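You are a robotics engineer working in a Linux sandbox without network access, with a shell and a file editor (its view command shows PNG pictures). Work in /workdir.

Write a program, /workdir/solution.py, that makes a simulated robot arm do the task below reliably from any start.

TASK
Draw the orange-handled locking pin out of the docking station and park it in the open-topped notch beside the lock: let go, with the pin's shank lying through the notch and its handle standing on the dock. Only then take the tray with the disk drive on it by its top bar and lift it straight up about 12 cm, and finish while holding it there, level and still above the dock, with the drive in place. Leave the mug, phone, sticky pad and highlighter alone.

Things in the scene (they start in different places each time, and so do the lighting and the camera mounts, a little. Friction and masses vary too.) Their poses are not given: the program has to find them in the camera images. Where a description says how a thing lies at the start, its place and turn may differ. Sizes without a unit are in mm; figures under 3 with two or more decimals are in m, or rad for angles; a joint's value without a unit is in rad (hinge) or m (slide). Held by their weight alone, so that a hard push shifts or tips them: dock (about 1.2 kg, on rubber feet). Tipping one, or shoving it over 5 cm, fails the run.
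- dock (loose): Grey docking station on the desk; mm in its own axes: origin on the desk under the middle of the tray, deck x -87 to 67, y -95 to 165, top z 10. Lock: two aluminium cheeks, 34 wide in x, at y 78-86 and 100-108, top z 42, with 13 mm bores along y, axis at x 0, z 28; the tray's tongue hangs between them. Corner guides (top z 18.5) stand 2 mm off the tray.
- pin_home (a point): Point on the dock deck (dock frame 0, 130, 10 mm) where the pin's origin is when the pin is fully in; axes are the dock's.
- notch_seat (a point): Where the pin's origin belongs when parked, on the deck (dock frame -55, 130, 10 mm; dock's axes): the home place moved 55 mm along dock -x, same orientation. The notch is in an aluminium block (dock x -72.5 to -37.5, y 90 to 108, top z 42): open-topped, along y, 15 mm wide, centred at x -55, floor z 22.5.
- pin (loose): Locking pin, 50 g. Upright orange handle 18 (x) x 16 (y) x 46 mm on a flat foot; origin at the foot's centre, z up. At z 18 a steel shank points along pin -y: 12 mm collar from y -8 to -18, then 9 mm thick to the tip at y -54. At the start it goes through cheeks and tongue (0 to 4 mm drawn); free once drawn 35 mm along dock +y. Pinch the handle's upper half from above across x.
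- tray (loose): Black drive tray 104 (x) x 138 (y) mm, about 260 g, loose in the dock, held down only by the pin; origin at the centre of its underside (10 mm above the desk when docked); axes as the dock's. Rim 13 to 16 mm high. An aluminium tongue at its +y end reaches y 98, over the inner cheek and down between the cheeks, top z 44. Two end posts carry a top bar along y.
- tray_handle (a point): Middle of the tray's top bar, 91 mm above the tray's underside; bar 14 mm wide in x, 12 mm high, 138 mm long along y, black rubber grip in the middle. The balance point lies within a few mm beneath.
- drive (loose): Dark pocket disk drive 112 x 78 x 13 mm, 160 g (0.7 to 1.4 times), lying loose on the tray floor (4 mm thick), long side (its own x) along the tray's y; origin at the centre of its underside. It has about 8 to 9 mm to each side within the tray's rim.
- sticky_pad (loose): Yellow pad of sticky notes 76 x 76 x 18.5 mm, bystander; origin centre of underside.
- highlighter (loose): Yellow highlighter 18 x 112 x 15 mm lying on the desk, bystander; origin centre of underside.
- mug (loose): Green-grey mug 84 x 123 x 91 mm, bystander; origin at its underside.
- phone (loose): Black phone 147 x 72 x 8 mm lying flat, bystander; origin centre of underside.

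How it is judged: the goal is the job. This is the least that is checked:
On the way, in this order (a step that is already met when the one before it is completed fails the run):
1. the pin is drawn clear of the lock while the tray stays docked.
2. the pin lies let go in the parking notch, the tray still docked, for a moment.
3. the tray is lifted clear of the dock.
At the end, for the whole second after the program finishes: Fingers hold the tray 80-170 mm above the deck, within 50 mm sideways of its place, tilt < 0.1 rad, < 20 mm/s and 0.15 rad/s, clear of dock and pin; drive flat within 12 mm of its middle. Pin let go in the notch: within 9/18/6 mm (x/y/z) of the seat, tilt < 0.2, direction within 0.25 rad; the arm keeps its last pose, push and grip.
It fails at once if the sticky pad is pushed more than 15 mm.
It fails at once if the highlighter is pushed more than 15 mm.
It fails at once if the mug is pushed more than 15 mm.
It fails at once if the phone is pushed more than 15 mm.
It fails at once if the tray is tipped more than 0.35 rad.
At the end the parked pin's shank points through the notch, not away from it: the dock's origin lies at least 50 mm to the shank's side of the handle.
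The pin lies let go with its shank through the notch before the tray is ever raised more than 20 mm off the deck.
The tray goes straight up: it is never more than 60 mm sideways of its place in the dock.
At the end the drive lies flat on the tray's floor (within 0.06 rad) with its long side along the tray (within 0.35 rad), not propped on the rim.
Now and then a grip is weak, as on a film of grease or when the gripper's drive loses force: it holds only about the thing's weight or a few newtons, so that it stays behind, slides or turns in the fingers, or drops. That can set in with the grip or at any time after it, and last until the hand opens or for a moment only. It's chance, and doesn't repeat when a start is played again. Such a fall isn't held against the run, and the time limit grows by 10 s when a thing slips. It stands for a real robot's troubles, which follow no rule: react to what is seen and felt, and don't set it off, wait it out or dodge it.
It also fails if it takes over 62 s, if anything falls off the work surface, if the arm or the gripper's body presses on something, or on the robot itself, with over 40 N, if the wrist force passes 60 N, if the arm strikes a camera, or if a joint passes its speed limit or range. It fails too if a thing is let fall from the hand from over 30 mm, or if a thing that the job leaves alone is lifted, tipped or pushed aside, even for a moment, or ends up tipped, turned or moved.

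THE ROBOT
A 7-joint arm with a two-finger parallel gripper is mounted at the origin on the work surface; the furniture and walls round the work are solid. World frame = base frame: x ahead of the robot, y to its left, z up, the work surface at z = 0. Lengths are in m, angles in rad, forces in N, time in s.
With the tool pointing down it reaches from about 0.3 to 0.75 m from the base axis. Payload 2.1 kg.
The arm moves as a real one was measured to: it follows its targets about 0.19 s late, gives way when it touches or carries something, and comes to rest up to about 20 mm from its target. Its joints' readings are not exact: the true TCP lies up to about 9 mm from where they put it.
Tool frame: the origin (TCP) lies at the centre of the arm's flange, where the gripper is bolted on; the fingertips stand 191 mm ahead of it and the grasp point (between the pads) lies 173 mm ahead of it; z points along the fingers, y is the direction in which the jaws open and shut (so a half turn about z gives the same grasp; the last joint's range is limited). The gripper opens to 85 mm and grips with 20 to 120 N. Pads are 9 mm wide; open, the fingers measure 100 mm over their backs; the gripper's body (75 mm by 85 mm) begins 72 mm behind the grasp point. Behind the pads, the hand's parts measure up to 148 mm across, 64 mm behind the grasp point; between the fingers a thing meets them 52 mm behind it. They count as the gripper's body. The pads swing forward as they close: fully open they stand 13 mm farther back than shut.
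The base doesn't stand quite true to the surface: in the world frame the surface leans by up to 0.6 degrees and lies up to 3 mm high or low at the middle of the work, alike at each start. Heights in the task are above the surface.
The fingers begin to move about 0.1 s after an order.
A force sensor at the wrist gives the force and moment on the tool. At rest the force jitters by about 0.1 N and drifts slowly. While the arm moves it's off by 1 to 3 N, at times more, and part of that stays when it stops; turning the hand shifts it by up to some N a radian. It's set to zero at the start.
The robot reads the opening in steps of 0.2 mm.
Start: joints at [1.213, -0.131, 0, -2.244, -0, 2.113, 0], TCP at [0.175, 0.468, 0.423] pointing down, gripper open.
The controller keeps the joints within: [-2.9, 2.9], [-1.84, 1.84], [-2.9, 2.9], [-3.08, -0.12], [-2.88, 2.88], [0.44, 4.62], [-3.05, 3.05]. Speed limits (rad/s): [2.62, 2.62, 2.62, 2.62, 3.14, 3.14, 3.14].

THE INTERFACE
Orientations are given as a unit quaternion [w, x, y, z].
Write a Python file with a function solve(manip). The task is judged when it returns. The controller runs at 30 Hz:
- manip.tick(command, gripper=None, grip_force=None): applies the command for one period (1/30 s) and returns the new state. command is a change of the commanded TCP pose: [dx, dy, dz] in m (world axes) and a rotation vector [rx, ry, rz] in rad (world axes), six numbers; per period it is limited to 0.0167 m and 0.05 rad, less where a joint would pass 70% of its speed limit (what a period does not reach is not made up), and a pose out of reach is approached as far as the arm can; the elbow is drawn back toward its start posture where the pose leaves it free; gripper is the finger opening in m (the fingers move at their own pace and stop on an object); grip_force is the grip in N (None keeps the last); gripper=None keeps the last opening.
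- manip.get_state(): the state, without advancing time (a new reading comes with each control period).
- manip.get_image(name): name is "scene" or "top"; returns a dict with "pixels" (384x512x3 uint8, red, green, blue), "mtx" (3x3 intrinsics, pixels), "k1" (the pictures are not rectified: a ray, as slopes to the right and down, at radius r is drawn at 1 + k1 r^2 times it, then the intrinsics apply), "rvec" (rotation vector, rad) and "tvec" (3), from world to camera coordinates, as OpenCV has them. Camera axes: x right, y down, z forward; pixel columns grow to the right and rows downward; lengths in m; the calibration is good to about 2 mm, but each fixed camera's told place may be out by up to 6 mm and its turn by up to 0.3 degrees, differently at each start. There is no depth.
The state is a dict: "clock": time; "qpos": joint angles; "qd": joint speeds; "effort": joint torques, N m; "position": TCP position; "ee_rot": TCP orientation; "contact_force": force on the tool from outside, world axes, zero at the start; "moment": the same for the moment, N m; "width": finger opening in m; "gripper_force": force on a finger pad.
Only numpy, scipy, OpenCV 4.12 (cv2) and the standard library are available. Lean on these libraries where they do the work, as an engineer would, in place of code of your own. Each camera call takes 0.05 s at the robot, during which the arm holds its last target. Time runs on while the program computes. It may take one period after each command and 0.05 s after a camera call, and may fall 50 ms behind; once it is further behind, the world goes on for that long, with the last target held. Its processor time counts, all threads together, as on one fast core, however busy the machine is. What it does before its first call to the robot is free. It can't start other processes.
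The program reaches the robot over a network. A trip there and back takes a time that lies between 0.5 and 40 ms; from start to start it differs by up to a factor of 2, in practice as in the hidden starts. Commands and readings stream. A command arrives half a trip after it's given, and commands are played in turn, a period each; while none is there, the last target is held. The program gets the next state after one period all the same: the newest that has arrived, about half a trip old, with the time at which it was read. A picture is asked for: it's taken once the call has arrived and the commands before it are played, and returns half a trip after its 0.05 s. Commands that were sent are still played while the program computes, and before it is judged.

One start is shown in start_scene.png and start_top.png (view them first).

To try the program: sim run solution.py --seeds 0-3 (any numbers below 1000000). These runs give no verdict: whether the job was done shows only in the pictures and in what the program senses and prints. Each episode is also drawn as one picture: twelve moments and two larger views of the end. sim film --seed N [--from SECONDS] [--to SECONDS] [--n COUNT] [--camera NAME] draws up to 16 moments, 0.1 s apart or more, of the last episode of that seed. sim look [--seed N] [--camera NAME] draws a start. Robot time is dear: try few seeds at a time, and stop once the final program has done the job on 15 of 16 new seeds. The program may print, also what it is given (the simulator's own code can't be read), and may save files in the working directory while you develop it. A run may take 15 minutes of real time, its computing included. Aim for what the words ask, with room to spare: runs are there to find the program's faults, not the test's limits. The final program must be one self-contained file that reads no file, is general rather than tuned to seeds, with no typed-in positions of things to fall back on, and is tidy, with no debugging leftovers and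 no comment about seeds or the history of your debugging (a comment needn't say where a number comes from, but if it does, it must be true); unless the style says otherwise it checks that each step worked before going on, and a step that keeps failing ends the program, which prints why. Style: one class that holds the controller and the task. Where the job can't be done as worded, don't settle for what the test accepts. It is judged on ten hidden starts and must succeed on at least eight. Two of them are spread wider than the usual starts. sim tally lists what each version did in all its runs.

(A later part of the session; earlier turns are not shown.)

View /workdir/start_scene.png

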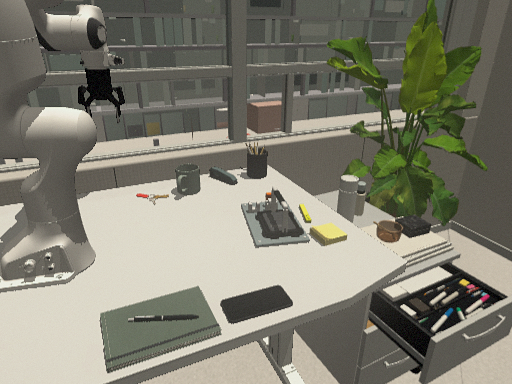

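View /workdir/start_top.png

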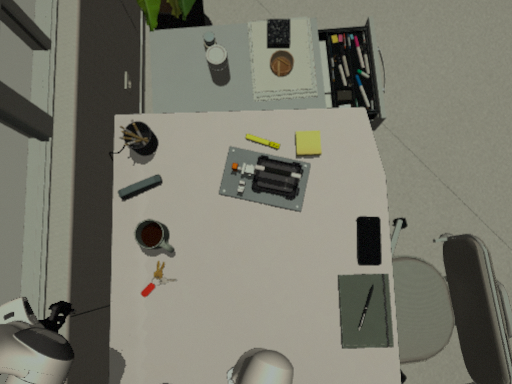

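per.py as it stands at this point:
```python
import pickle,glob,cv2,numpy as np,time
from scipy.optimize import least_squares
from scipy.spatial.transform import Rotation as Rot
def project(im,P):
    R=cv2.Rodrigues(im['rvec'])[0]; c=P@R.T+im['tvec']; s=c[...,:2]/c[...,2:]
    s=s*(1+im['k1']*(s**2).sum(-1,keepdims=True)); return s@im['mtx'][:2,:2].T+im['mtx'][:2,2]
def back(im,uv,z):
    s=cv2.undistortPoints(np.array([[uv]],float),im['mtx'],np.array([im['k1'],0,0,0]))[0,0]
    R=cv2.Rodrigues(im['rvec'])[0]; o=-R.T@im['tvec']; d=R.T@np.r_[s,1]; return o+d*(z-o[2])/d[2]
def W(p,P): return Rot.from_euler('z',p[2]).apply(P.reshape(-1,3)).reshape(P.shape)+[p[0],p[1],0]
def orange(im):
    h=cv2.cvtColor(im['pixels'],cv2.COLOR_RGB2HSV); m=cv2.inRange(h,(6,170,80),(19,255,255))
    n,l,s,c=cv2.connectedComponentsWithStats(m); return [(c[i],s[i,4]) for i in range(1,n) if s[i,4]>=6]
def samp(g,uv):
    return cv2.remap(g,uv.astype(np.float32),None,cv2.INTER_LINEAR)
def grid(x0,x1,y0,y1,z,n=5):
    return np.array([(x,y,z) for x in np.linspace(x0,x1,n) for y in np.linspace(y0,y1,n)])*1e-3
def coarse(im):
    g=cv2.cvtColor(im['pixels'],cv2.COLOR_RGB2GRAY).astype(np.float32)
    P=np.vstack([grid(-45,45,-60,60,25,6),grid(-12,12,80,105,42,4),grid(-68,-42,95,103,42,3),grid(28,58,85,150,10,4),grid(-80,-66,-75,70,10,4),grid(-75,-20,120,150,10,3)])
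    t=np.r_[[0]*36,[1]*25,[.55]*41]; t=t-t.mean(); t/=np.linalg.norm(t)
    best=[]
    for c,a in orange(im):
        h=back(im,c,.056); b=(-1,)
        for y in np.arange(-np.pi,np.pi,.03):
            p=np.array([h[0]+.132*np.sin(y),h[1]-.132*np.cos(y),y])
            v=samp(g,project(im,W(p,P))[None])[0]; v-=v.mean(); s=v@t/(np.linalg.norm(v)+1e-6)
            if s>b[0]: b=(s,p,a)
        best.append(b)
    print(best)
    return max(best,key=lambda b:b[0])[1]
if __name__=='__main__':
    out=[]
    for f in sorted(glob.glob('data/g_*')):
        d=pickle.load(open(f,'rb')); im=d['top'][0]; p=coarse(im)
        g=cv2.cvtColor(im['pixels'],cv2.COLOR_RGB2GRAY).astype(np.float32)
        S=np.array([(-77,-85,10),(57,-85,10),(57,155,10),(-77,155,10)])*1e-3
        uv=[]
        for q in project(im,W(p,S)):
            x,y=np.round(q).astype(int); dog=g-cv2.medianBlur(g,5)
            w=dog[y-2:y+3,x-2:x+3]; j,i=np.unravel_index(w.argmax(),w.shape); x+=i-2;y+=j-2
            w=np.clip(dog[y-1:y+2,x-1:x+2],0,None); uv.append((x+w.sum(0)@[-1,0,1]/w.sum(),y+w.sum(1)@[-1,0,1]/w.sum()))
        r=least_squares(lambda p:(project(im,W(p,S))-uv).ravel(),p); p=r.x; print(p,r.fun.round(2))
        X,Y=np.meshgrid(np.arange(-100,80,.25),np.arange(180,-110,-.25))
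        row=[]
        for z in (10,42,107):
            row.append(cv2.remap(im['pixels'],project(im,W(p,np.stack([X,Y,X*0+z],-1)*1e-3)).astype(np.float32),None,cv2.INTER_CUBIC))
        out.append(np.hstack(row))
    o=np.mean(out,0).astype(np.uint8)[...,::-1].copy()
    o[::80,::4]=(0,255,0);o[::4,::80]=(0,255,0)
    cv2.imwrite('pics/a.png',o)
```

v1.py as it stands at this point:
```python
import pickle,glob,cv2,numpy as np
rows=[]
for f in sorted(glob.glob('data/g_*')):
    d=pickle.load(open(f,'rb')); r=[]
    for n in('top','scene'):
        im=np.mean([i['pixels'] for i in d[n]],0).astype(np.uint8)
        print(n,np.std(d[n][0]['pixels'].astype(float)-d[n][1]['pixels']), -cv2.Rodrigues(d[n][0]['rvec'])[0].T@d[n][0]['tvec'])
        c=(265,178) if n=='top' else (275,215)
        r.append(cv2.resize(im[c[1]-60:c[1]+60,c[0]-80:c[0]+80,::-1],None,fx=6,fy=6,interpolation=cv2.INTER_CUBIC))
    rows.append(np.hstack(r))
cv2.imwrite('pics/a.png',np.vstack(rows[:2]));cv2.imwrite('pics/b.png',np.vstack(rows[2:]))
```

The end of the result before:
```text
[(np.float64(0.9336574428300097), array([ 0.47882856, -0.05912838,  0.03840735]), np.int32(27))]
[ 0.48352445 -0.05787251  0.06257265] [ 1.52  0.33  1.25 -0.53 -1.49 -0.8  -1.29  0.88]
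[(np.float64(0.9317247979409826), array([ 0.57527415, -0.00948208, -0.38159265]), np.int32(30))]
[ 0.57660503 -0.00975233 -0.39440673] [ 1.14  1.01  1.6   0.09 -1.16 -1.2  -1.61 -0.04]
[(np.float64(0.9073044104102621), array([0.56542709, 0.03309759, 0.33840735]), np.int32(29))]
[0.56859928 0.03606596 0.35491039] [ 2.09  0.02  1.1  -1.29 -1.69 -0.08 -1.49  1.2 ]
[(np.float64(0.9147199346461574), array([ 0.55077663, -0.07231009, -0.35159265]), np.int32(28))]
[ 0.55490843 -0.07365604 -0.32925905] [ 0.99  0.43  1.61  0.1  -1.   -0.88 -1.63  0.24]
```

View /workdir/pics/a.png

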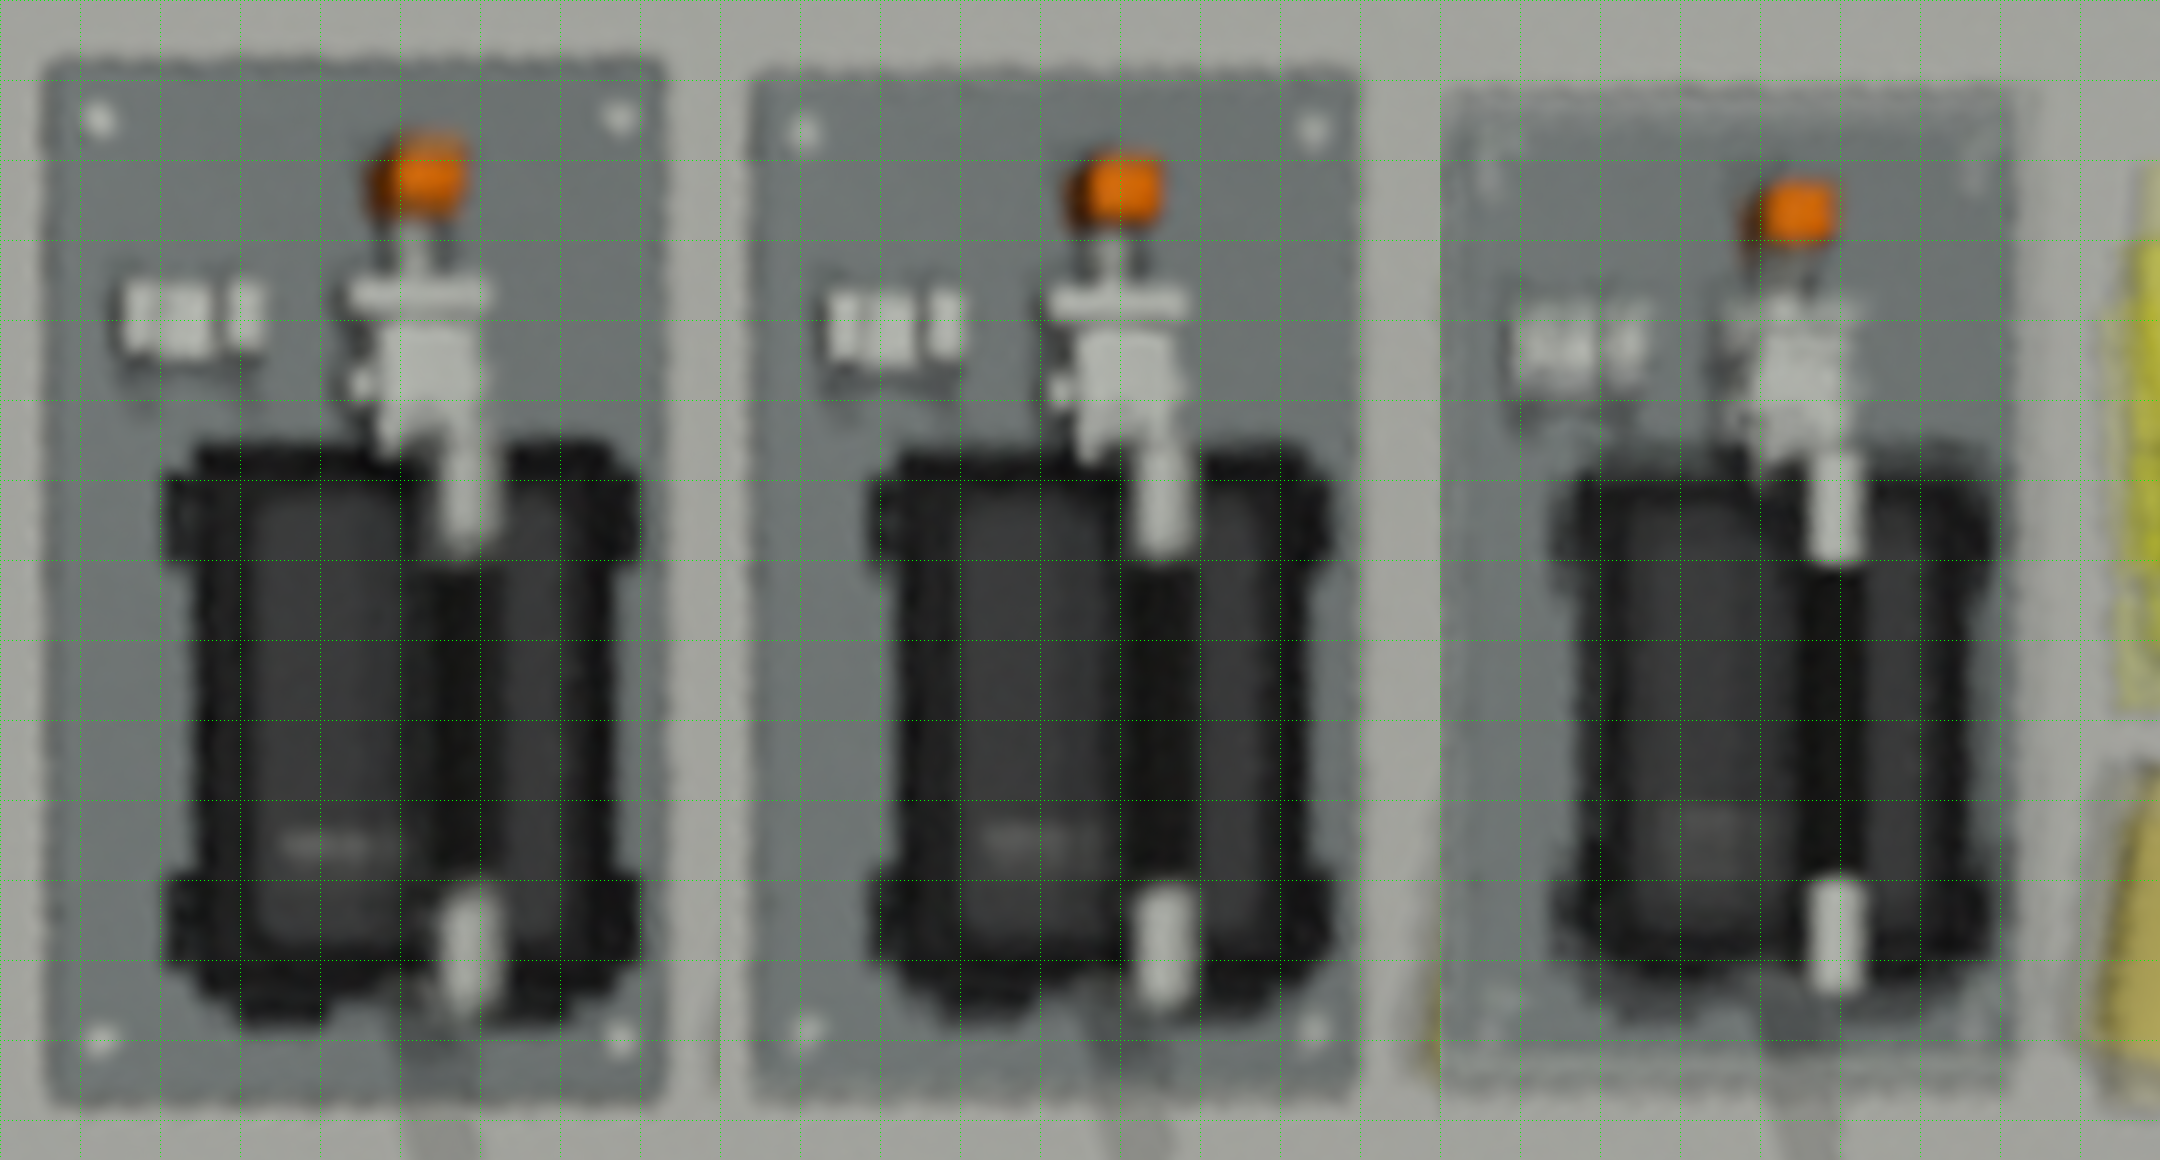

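```bash
cd /workdir; cat > fit.py <<'E'
from per import *
import itertools
BOX=[(1,-87,67,-95,165,2,10)]+[(2,x-3,x+3,y-3,y+3,10,10.5) for x in(-75,55) for y in(-80,150)]+\
 [(2,-72.5,-37.5,90,108,10,22.5),(2,-47.5,-37.5,90,108,22.5,42),(2,-72.5,-62.5,90,108,22.5,42),(5,-9,9,124,140,10,56),(2,-4,4,108,124,24,32),(2,-17,17,100,108,10,42),(2,-17,17,78,86,10,42),(2,-12,12,69,98,40,44)]+\
 [(3,-59,59,38,62,10,18.5),(3,-59,59,-62,-38,10,18.5),(3,-42,-18,-76,-69,10,18.5),(3,18,42,-76,-69,10,18.5),(3,-52,52,-69,69,10,24),(4,-39,39,-56,56,24,27),(2,-7,7,61,69,26,95),(2,-7,7,40,69,95,107),(3,-7,7,-40,40,95,107),(2,-7,7,-69,-61,26,95),(2,-7,7,-69,-40,95,107)]
C=np.array([list(itertools.product(b[1:3],b[3:5],b[5:7])) for b in BOX])*1e-3
def fine(im,p,show=False):
    uv=project(im,W(p,C)).reshape(-1,2); lo=np.floor(uv.min(0)-5).astype(int); hi=np.ceil(uv.max(0)+5).astype(int)
    w,h=hi-lo; S=6
    obs=im['pixels'][lo[1]:hi[1],lo[0]:hi[0]].astype(np.float32).mean(2)
    def labels(p):
        L=np.zeros((h*S,w*S),np.uint8); q=np.round(((project(im,W(p,C))-lo+.5)*S-.5)*16).astype(np.int32)
        for b,c in zip(BOX,q):
            cv2.fillConvexPoly(L,cv2.convexHull(c),2*b[0]-1,shift=4); cv2.fillConvexPoly(L,c[[1,3,7,5]],2*b[0],shift=4)
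        return L
    for blur in (1.2,.6):
        L=labels(p); l=L[S//2::S,S//2::S]; lut=np.zeros(256,np.uint8)
        for k in np.unique(l): lut[k]=np.median(obs[l==k])
        m=cv2.dilate(l,np.ones((7,7),np.uint8))>0
        def ren(p): return cv2.resize(cv2.LUT(labels(p),lut),(w,h),interpolation=cv2.INTER_AREA).astype(np.float32)
        def res(p): return cv2.GaussianBlur(ren(p)-obs,(0,0),blur)[m].astype(float)
        st=np.diag([.001,.001,.01])
        def jac(p): return np.stack([(res(p+s)-res(p-s))/(2*s.sum()) for s in st],1)
        r=least_squares(res,p,jac,loss='cauchy',f_scale=12,x_scale=st.sum(0),max_nfev=8); p=r.x
    if show: return p,np.hstack([obs,ren(p),128+obs-ren(p)]),np.corrcoef(obs[m],ren(p)[m])[0,1]
    return p
if __name__=='__main__':
    o=np.zeros((480,800)); 
    for i,f in enumerate(sorted(glob.glob('data/g_*'))):
        d=pickle.load(open(f,'rb')); p0=coarse(d['top'][0])
        t=time.time(); p,v,c=fine(d['top'][0],p0,1); print(p,c,time.time()-t, fine(d['top'][1],p0+[.004,-.003,.02])-p)
        o[i*120:i*120+v.shape[0],:v.shape[1]]=v
        p2,v,c=fine(d['scene'][0],p,1); print('  scene',(p2-p)*1000,c)
        o[i*120:i*120+v.shape[0],400:400+v.shape[1]]=v
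    cv2.imwrite('pics/a.png',cv2.resize(o,None,fx=2.5,fy=2.5))
E
python3 fit.py
python3 - <<'E'
s=open('/workdir/per.py').read().split("if __name__")[0]+open('/workdir/fit.py').read().split("if __name__")[0].replace('from per import *','')
open('/workdir/lib.txt','w').write(s)
E
```

View /workdir/pics/a.png

```text
[(np.float64(0.9336574428300097), array([ 0.47882856, -0.05912838,  0.03840735]), np.int32(27))]
[ 0.48339297 -0.05737687  0.06604516] 0.9634934523863475 0.06789278984069824 [-2.25623544e-05 -4.31765195e-06  2.29535839e-04]
  scene [-4.54745462 -1.84277143 -1.10570874] 0.9310698639312845
[(np.float64(0.9317247979409826), array([ 0.57527415, -0.00948208, -0.38159265]), np.int32(30))]
[ 0.57581151 -0.01051329 -0.39155434] 0.9696447973361529 0.04851484298706055 [ 6.03895209e-05 -1.96147038e-05 -3.17449399e-05]
  scene [-0.13676289  4.1213082   2.51835943] 0.9195544202842036
[(np.float64(0.9073044104102621), array([0.56542709, 0.03309759, 0.33840735]), np.int32(29))]
[0.56731833 0.03744404 0.35663037] 0.9702999440446244 0.05540871620178223 [ 3.83281384e-05 -1.55328481e-05  1.24812808e-04]
  scene [ 6.0541568  -9.4872914   5.94658527] 0.8344956872434112
[(np.float64(0.9147199346461574), array([ 0.55077663, -0.07231009, -0.35159265]), np.int32(28))]
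[ 0.5541975  -0.07423795 -0.32924126] 0.9510771124139277 0.04699873924255371 [ 1.98671686e-04 -3.13204181e-05  5.83985339e-04]
  scene [-8.97890031  0.31926817  1.53289731] 0.9253220108596979
[ WARN:0@1.192] global loadsave.cpp:1063 imwrite_ Unsupported depth image for selected encoder is fallbacked to CV_8U.
```

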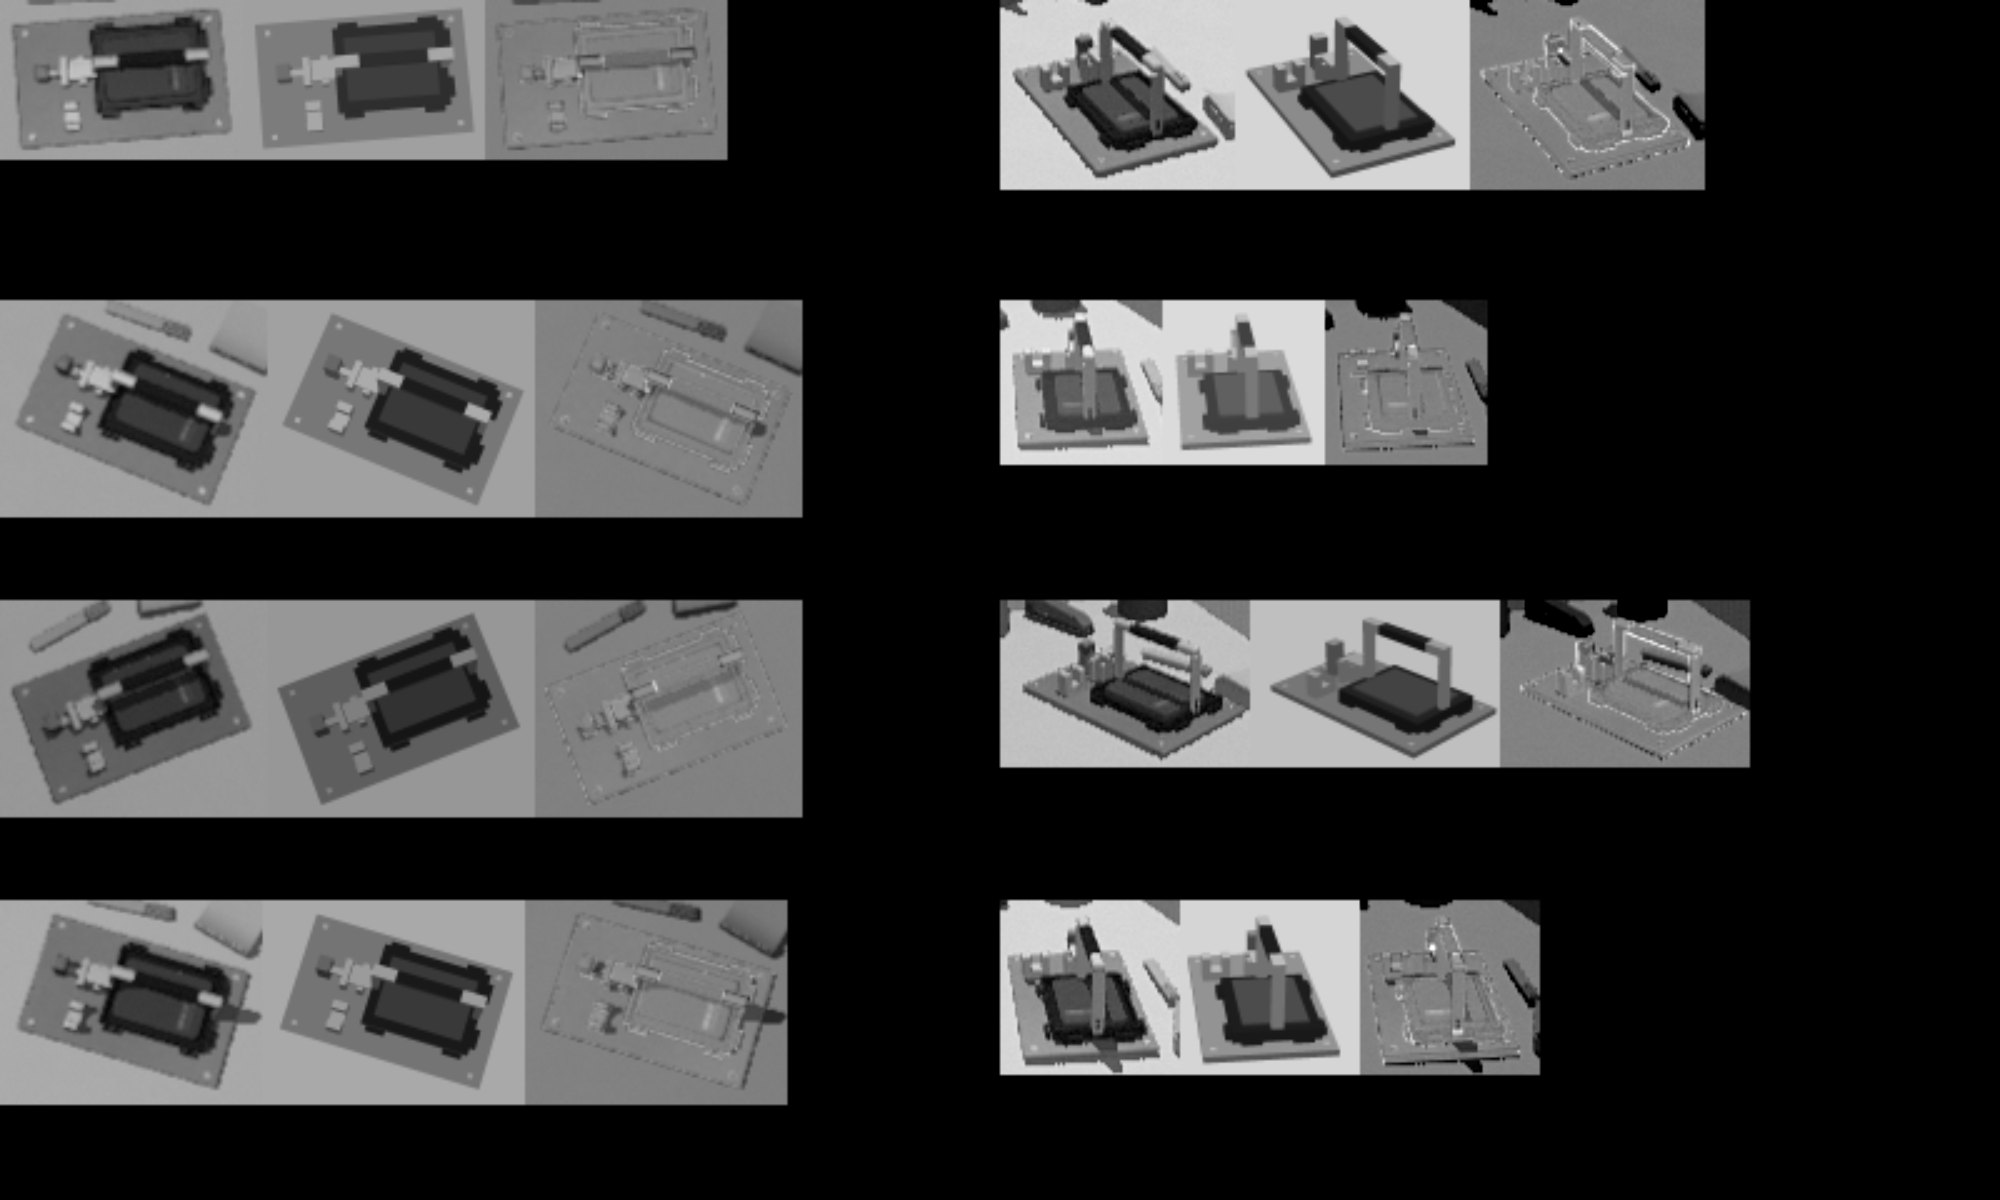

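```bash
cd /workdir; cat > plot.py <<'E'
import cv2,numpy as np
def plot(t,panels,fn='pics/a.png',W=1500,H=190,marks=()):
    ims=[];cols=[(0,0,220),(0,150,0),(220,0,0),(0,0,0),(200,0,200),(0,160,200)]
    for name,Y in panels:
        Y=np.asarray(Y,float).reshape(len(t),-1); im=np.full((H,W,3),255,np.uint8); lo,hi=Y.min(),Y.max()+1e-6
        fx=lambda v:(50+(v-t[0])/(t[-1]-t[0])*(W-60)); fy=lambda v:H-14-(v-lo)/(hi-lo)*(H-24)
        st=10**np.floor(np.log10((hi-lo)/2)); st*=(1 if (hi-lo)/st<7 else 2 if (hi-lo)/st<14 else 5)
        for v in np.arange(np.ceil(lo/st)*st,hi,st):
            cv2.line(im,(50,int(fy(v))),(W,int(fy(v))),(220,)*3); cv2.putText(im,'%g'%round(v,5),(2,int(fy(v))+4),0,.4,(0,0,0))
        for v in range(int(t[0])+1,int(t[-1])+1):
            cv2.line(im,(int(fx(v)),0),(int(fx(v)),H-12),(220,)*3); cv2.putText(im,str(v),(int(fx(v))-4,H-2),0,.35,(0,0,0))
        for k in range(Y.shape[1]): cv2.polylines(im,[np.stack([fx(t),fy(Y[:,k])],1).astype(np.int32)],0,cols[k%6],1,cv2.LINE_AA)
        cv2.putText(im,name,(60,14),0,.5,(0,0,0)); ims.append(im)
    cv2.imwrite(fn,np.vstack(ims))
E
cat lib.txt > exp1.py; cat >> exp1.py <<'E'
def solve(m):
    im=m.get_image('top'); p=fine(im,coarse(im)); Rd=Rot.from_euler('z',p[2])
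    s=m.get_state(); q=lambda s:Rot.from_quat(np.roll(s['ee_rot'],-1))
    cp=s['position'].copy(); cr=q(s); log=[]; ims=[]
    Rg=Rd*Rot.from_matrix([[0,1,0],[1,0,0],[0,0,-1]])
    def tick(P,R,g=None):
        nonlocal cp,cr,s
        s=m.tick(np.r_[P-cp,(R*cr.inv()).as_rotvec()],g,20); cp=P.copy(); cr=R; log.append(dict(s,cp=cp,cr=cr.as_quat()))
    def go(P,R,T,g=None,w=1,lin=False):
        p0,r0=cp.copy(),cr; n=int(T*30)
        for i in range(1,n+1):
            u=i/n; u=u if lin else u**3*(10-15*u+6*u*u); tick(p0+u*(P-p0),Rot.from_rotvec(u*(R*r0.inv()).as_rotvec())*r0,g)
        for i in range(int(w*30)): tick(P,R)
    D=lambda x,y,z:W(p,np.array([x,y,z+191])*1e-3)
    go(D(-50,140,170),Rg,2.2,0); ims.append((m.get_image('top'),m.get_image('scene')))
    go(D(-50,140,90),Rg,1)
    for a in [(-50,170,90),(-50,140,90),(-20,140,90),(-50,140,90),(-50,140,120),(-50,140,90)]: go(D(*a),Rg,1.5,lin=True,w=.7)
    go(D(-50,140,40),Rg,1); f0=s['contact_force']
    for i in range(130):
        tick(cp-[0,0,.0004],Rg)
        if s['contact_force'][2]-f0[2]>8: break
    go(cp,Rg,.1); print(Rd.inv().apply(s['position']-D(0,0,0)));ims.append((m.get_image('top'),m.get_image('scene')))
    go(D(-50,140,90),Rg,1); go(cp,Rg,.1,.05); go(cp,Rg,.1,.02)
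    pickle.dump((p,log,ims),open('/workdir/data/e1.pkl','wb'))
E
sim run exp1.py --seeds 0; cat > p1.py <<'E'
from per import *; from plot import plot
p,L,ims=pickle.load(open('data/e1.pkl','rb')); A=lambda k:np.array([l[k] for l in L]); Ri=Rot.from_euler('z',-p[2])
R=Rot.from_quat(np.roll(A('ee_rot'),-1,1)); t=A('clock'); P=Ri.apply(A('position')-[p[0],p[1],.191])*1e3
plot(t,[('pos',np.clip(P-[-50,140,90],-90,50)),('pos-cmd',np.clip(Ri.apply(A('position')-A('cp'))*1e3,-20,20)),('rot err mrad',np.clip(Ri.apply((R*Rot.from_quat(A('cr')).inv()).as_rotvec())*1e3,-50,50)),('F',Ri.apply(A('contact_force'))),('M',Ri.apply(A('moment'))),('w,gf',np.c_[A('width')*1e3,A('gripper_force')])])
cv2.imwrite('pics/b.png',np.vstack([np.hstack([i['pixels'][...,::-1] for i in r]) for r in ims]))
E
python3 p1.py
```

View /workdir/pics/a.png

View /workdir/pics/b.png

```text
seed 0: ran (30.68 s)
  peaks (forces smoothed over 0.04 s; joint_speed as a share of its limit): {'wrist_N': 9.69, 'joint_speed': 0.28}
  printed:
    [(np.float64(0.9317247979409826), array([ 0.57527415, -0.00948208, -0.38159265]), np.int32(30))]
    [-0.04993661  0.13780389  0.01438085]
seed 0 drawn, picture: /workdir/pics/film_5_0.png
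1 run
```

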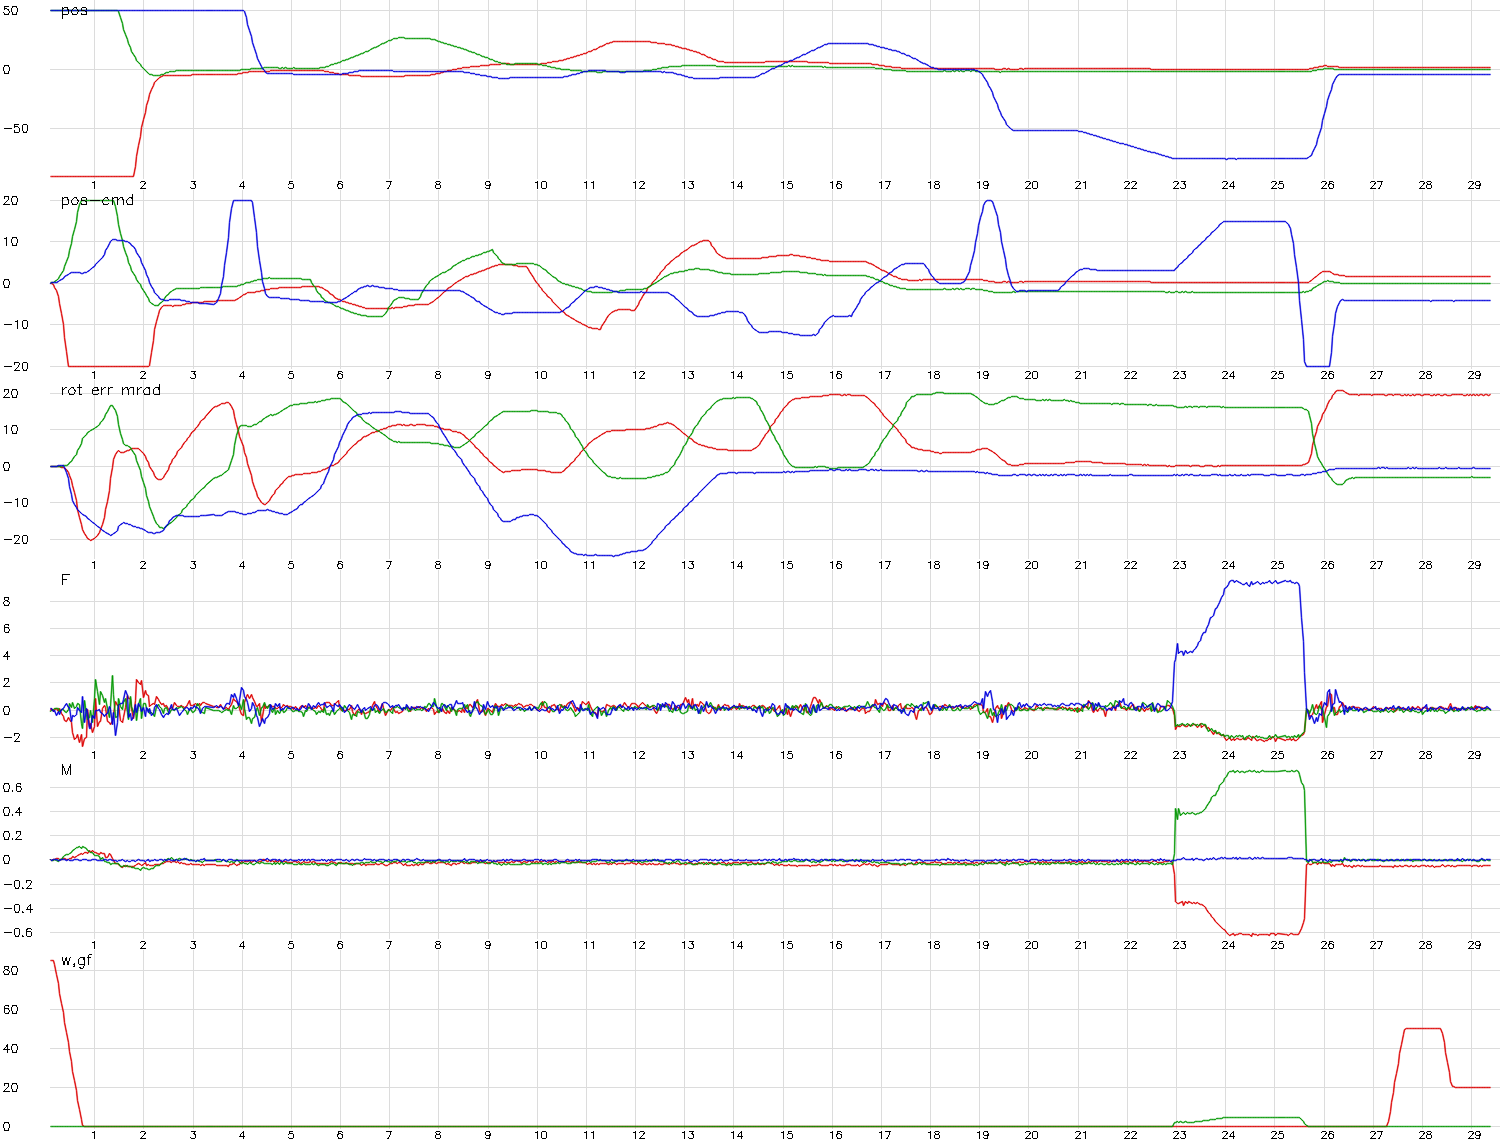

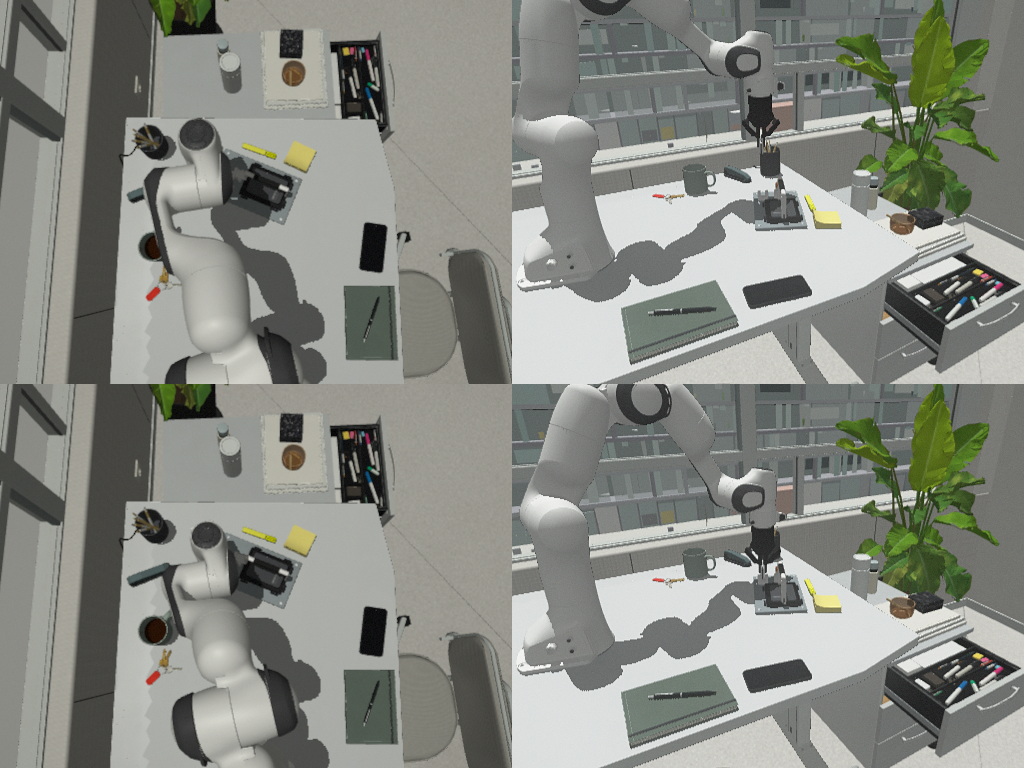

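```bash
cd /workdir; cat > kin.py <<'E'
import numpy as np
DH=[(0,.333,0),(0,0,-1),(0,.316,1),(.0825,0,1),(-.0825,.384,-1),(0,0,1),(.088,.107,1)]
def frames(q):
    T=np.eye(4);o=[]
    for (a,d,s),t in zip(DH,q):
        c=1-abs(s);ct,st=np.cos(t),np.sin(t)
        T=T@np.array([[ct,-st,0,a],[st*c,ct*c,-s,-s*d],[st*s,ct*s,c,c*d],[0,0,0,1]]);o.append(T)
    return np.array(o)
def jac(q):
    F=frames(q);z=F[:,:3,2];return np.vstack([np.cross(z,F[-1,:3,3]-F[:,:3,3]).T,z.T])
E
cat > id.py <<'E'
from per import *; from plot import plot; from kin import *
np.set_printoptions(precision=3,suppress=True,linewidth=150)
p,L,ims=pickle.load(open('data/e1.pkl','rb')); A=lambda k:np.array([l[k] for l in L])
R=Rot.from_quat(np.roll(A('ee_rot'),-1,1)); t=A('clock'); q=A('qpos');qd=A('qd')
print('fk',np.abs([frames(a)[-1,:3,3] for a in q]-A('position')).max())
J=np.array([jac(a) for a in q]); cp=A('cp'); cr=Rot.from_quat(A('cr'))
n=np.searchsorted(t,22.5)
for lag in (0,1,2,3):
    i=np.arange(100,n); e=np.c_[cp[i-lag]-A('position')[i],(cr[i-lag]*R[i].inv()).as_rotvec()]
    eq=np.einsum('nij,nj->ni',np.linalg.pinv(J[i]),e); v=np.einsum('nij,nj->ni',J[i],qd[i])
    acc=np.gradient(qd,axis=0)[i]*30; mv=(np.abs(qd[i])>.008)&(np.abs(acc).max(1,keepdims=True)<.4)
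    Kq=np.array([40,30,50,25,35,25,10.])
    def tau(x):
        return Kq*x[0]*(eq-x[2]*qd[i])+np.einsum('nji,nj->ni',J[i],np.repeat([x[1],x[4]],3)*(e-x[3]*v))
    def res(x): return np.r_[((tau(x)-x[12:19])/x[5:12]-np.sign(qd[i]))[mv],10*(x[0]-1),.01*(x[5:12]-.5),.1*x[12:]]
    r=least_squares(res,np.r_[1,400,.1,.1,15,[1]*7,[0]*7],loss='soft_l1',f_scale=.2);print(lag,r.cost,r.x,mv.sum(0))
    if lag==1: T=tau(r.x); plot(t[i],[('j%d tau, qd*20'%(k+1),np.clip(np.c_[T[:,k],qd[i,k]*20],-3,3)) for k in range(7)],H=160)
E
python3 id.py
```

View /workdir/pics/a.png

```text
fk 2.5999817934441172e-05
0 17.014754656150167 [-0.     0.292 40.544  0.172 -0.013  0.243  0.001  0.221  0.     0.099 -0.    -0.     0.243 -0.001 -0.221  0.     0.099  0.     0.   ] [190 197 170 179  83 108  53]
1 21.91844739919327 [ -0.001  55.365  44.965   0.183  -1.172   2.799   0.164  41.101   0.086   0.771  -3.67   -0.016   2.721  -0.125 -40.99    0.098   0.761   3.46
   0.008] [190 197 170 179  83 108  53]
2 33.22789792356087 [ -0.      0.012  35.704   0.588  -0.037   1.317   0.001  21.184   0.001   0.491  -0.     -0.001   1.317  -0.    -21.159  -0.      0.491  -0.
   0.   ] [190 197 170 179  83 108  53]
3 1.8728587633714804 [  0.996 422.051   0.092   0.094  10.806   6.947   1.462   8.526   1.008   2.252   0.652   0.438   6.872  -1.384  -9.089   0.894   1.788  -0.034
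  -0.041] [190 197 170 179  83 108  53]
```

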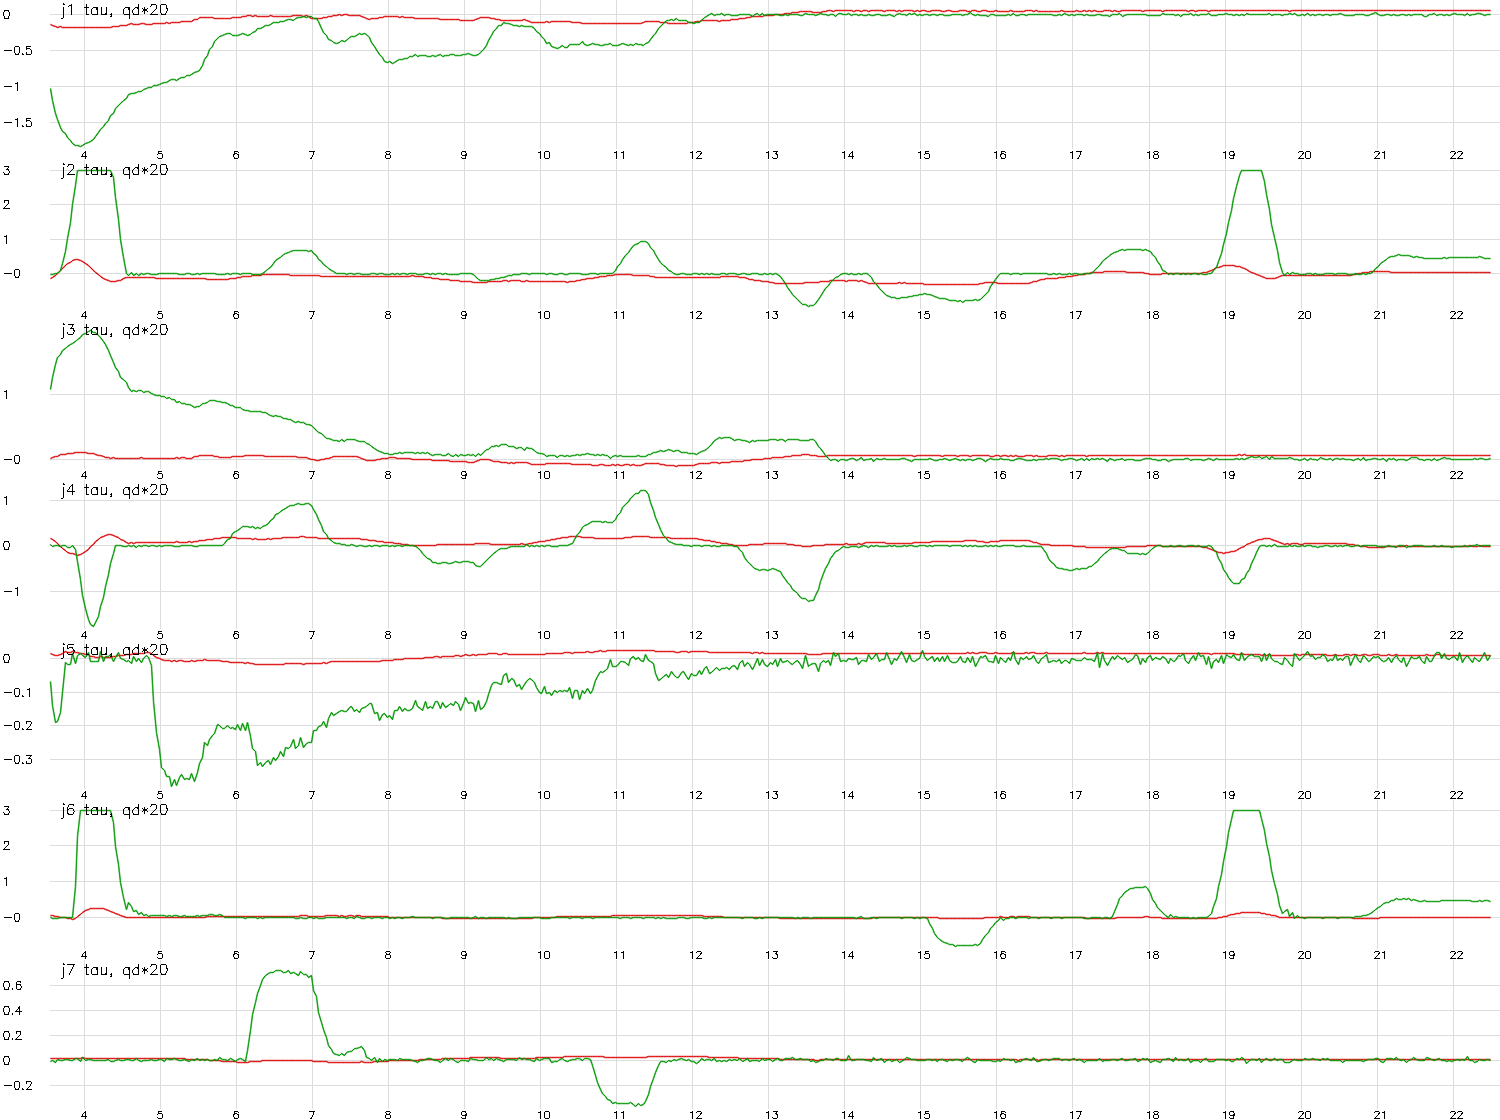

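```bash
cd /workdir; cat > armsim.py <<'E'
from kin import *
from scipy.spatial.transform import Rotation as Rot
MS=[4.97,.65,3.23,3.59,1.23,1.67,1.8]; CM=np.array([[0,0,-.05],[0,-.03,0],[.028,.039,-.067],[-.053,.104,.027],[-.012,.041,-.038],[.06,-.014,-.01],[0,0,.02]])
Q0=np.array([1.213,-.131,0,-2.244,0,2.113,0]); KQ=np.array([40,30,50,25,35,25,10.])
def mass(q,arm):
    F=frames(q);z=F[:,:3,2];M=np.eye(7)*arm
    for i in range(7):
        c=F[i,:3,:3]@CM[i]+F[i,:3,3];Jv=np.cross(z,c-F[:,:3,3]);Jw=z.copy();Jv[i+1:]=0;Jw[i+1:]=0;M+=MS[i]*(Jv@Jv.T+.005*Jw@Jw.T)
    return M
X0=np.array([1.1,1.46,1.1,1.0,.7,.65,.44, -1.38,.9,.01,420,11,.12])
class Arm:
    def __init__(s,x=X0,lag=2):
        s.x=x;s.q=Q0.copy();s.q[1]+=.0026;s.qc=s.q.copy();s.v=np.zeros(7);s.t=0;s.buf=[s.qc.copy()]*(lag+1);s.lam=np.zeros(7)
    def get_state(s):
        T=frames(s.q)[-1];return dict(clock=s.t,qpos=s.q.copy(),qd=s.v+np.random.randn(7)*7e-4,position=T[:3,3],ee_rot=np.roll(Rot.from_matrix(T[:3,:3]).as_quat(),1),contact_force=np.zeros(3),moment=np.zeros(3),width=0,gripper_force=0)
    def tick(s,c,g=None,f=None):
        x=s.x;T=frames(s.qc)[-1];P=T[:3,3]+c[:3];R=Rot.from_rotvec(c[3:]).as_matrix()@T[:3,:3]
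        J=jac(s.qc);Ji=np.linalg.pinv(J);s.qc=s.qc+Ji@c+x[9]*(np.eye(7)-Ji@J)@(Q0-s.qc)
        T=frames(s.qc)[-1];s.qc=s.qc+Ji@np.r_[P-T[:3,3],Rot.from_matrix(R@T[:3,:3].T).as_rotvec()]
        s.buf.append(s.qc.copy());a=s.buf.pop(0);b=s.buf[0]
        J=jac(s.q);K=np.diag(KQ)+J.T@np.diag(np.repeat(x[10:12],3))@J;n=4;h=1/30/n
        M=mass(s.q,x[12]);Ai=np.linalg.inv(M+h*.093*K);bias=np.array([0,x[7],0,x[8],0,0,0])
        for k in range(n):
            v=Ai@(M@s.v+h*(K@(a+(b-a)*(k+.5)/n-s.q)-bias)+s.lam)
            for it in range(6):
                for j in range(7):
                    l=min(max(s.lam[j]-v[j]/Ai[j,j],-h*x[j]),h*x[j]);v+=Ai[j]*(l-s.lam[j]);s.lam[j]=l
            s.v=v;s.q=s.q+h*v
        s.t+=1/30;return s.get_state()
if __name__=='__main__':
    import pickle;from scipy.optimize import least_squares;from plot import plot
    np.set_printoptions(precision=3,suppress=True,linewidth=150)
    p,L,_=pickle.load(open('data/e1.pkl','rb'));L=L[:560];A=lambda k:np.array([l[k] for l in L]);cr=Rot.from_quat(A('cr'))
    U=np.vstack([np.zeros(6),np.c_[np.diff(A('cp'),axis=0),(cr[1:]*cr[:-1].inv()).as_rotvec()]]);R=Rot.from_quat(np.roll(A('ee_rot'),-1,1))
    def res(x,lag):
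        a=Arm(x,lag);S=[a.tick(u) for u in U];B=lambda k:np.array([l[k] for l in S])
        return np.c_[B('position')-A('position'),.2*(Rot.from_quat(np.roll(B('ee_rot'),-1,1))*R.inv()).as_rotvec(),.05*(B('qpos')-A('qpos'))[:,2]][70:]*1e3
    print([res(X0,l).std(0) for l in(1,2,3)])
    for lag in (2,3):
        r=least_squares(lambda x:res(x,lag).ravel(),X0,x_scale=abs(X0),diff_step=.03,max_nfev=5,loss='soft_l1');print(lag,r.x,r.fun.reshape(-1,7).std(0))
E
export OMP_NUM_THREADS=1; time python3 armsim.py
```

```text
[array([0.588, 0.758, 1.633, 1.178, 0.248, 1.23 , 0.944]), array([0.485, 0.635, 0.949, 1.179, 0.195, 1.239, 0.933]), array([0.439, 0.604, 0.741, 1.183, 0.189, 1.251, 0.924])]
2 [  0.682   1.647   0.234   1.033   0.66    0.897   0.731  -1.57    1.216   0.022 487.177  24.334   0.143] [0.475 0.575 0.782 0.813 0.351 0.987 1.94 ]
3 [  0.692   1.648   0.197   1.06    0.954   0.93    0.758  -1.744   1.333   0.023 527.491  23.957   0.142] [0.433 0.6   0.346 0.942 0.305 0.835 1.996]

real	1m28.365s
user	1m27.969s
sys	0m0.082s
```

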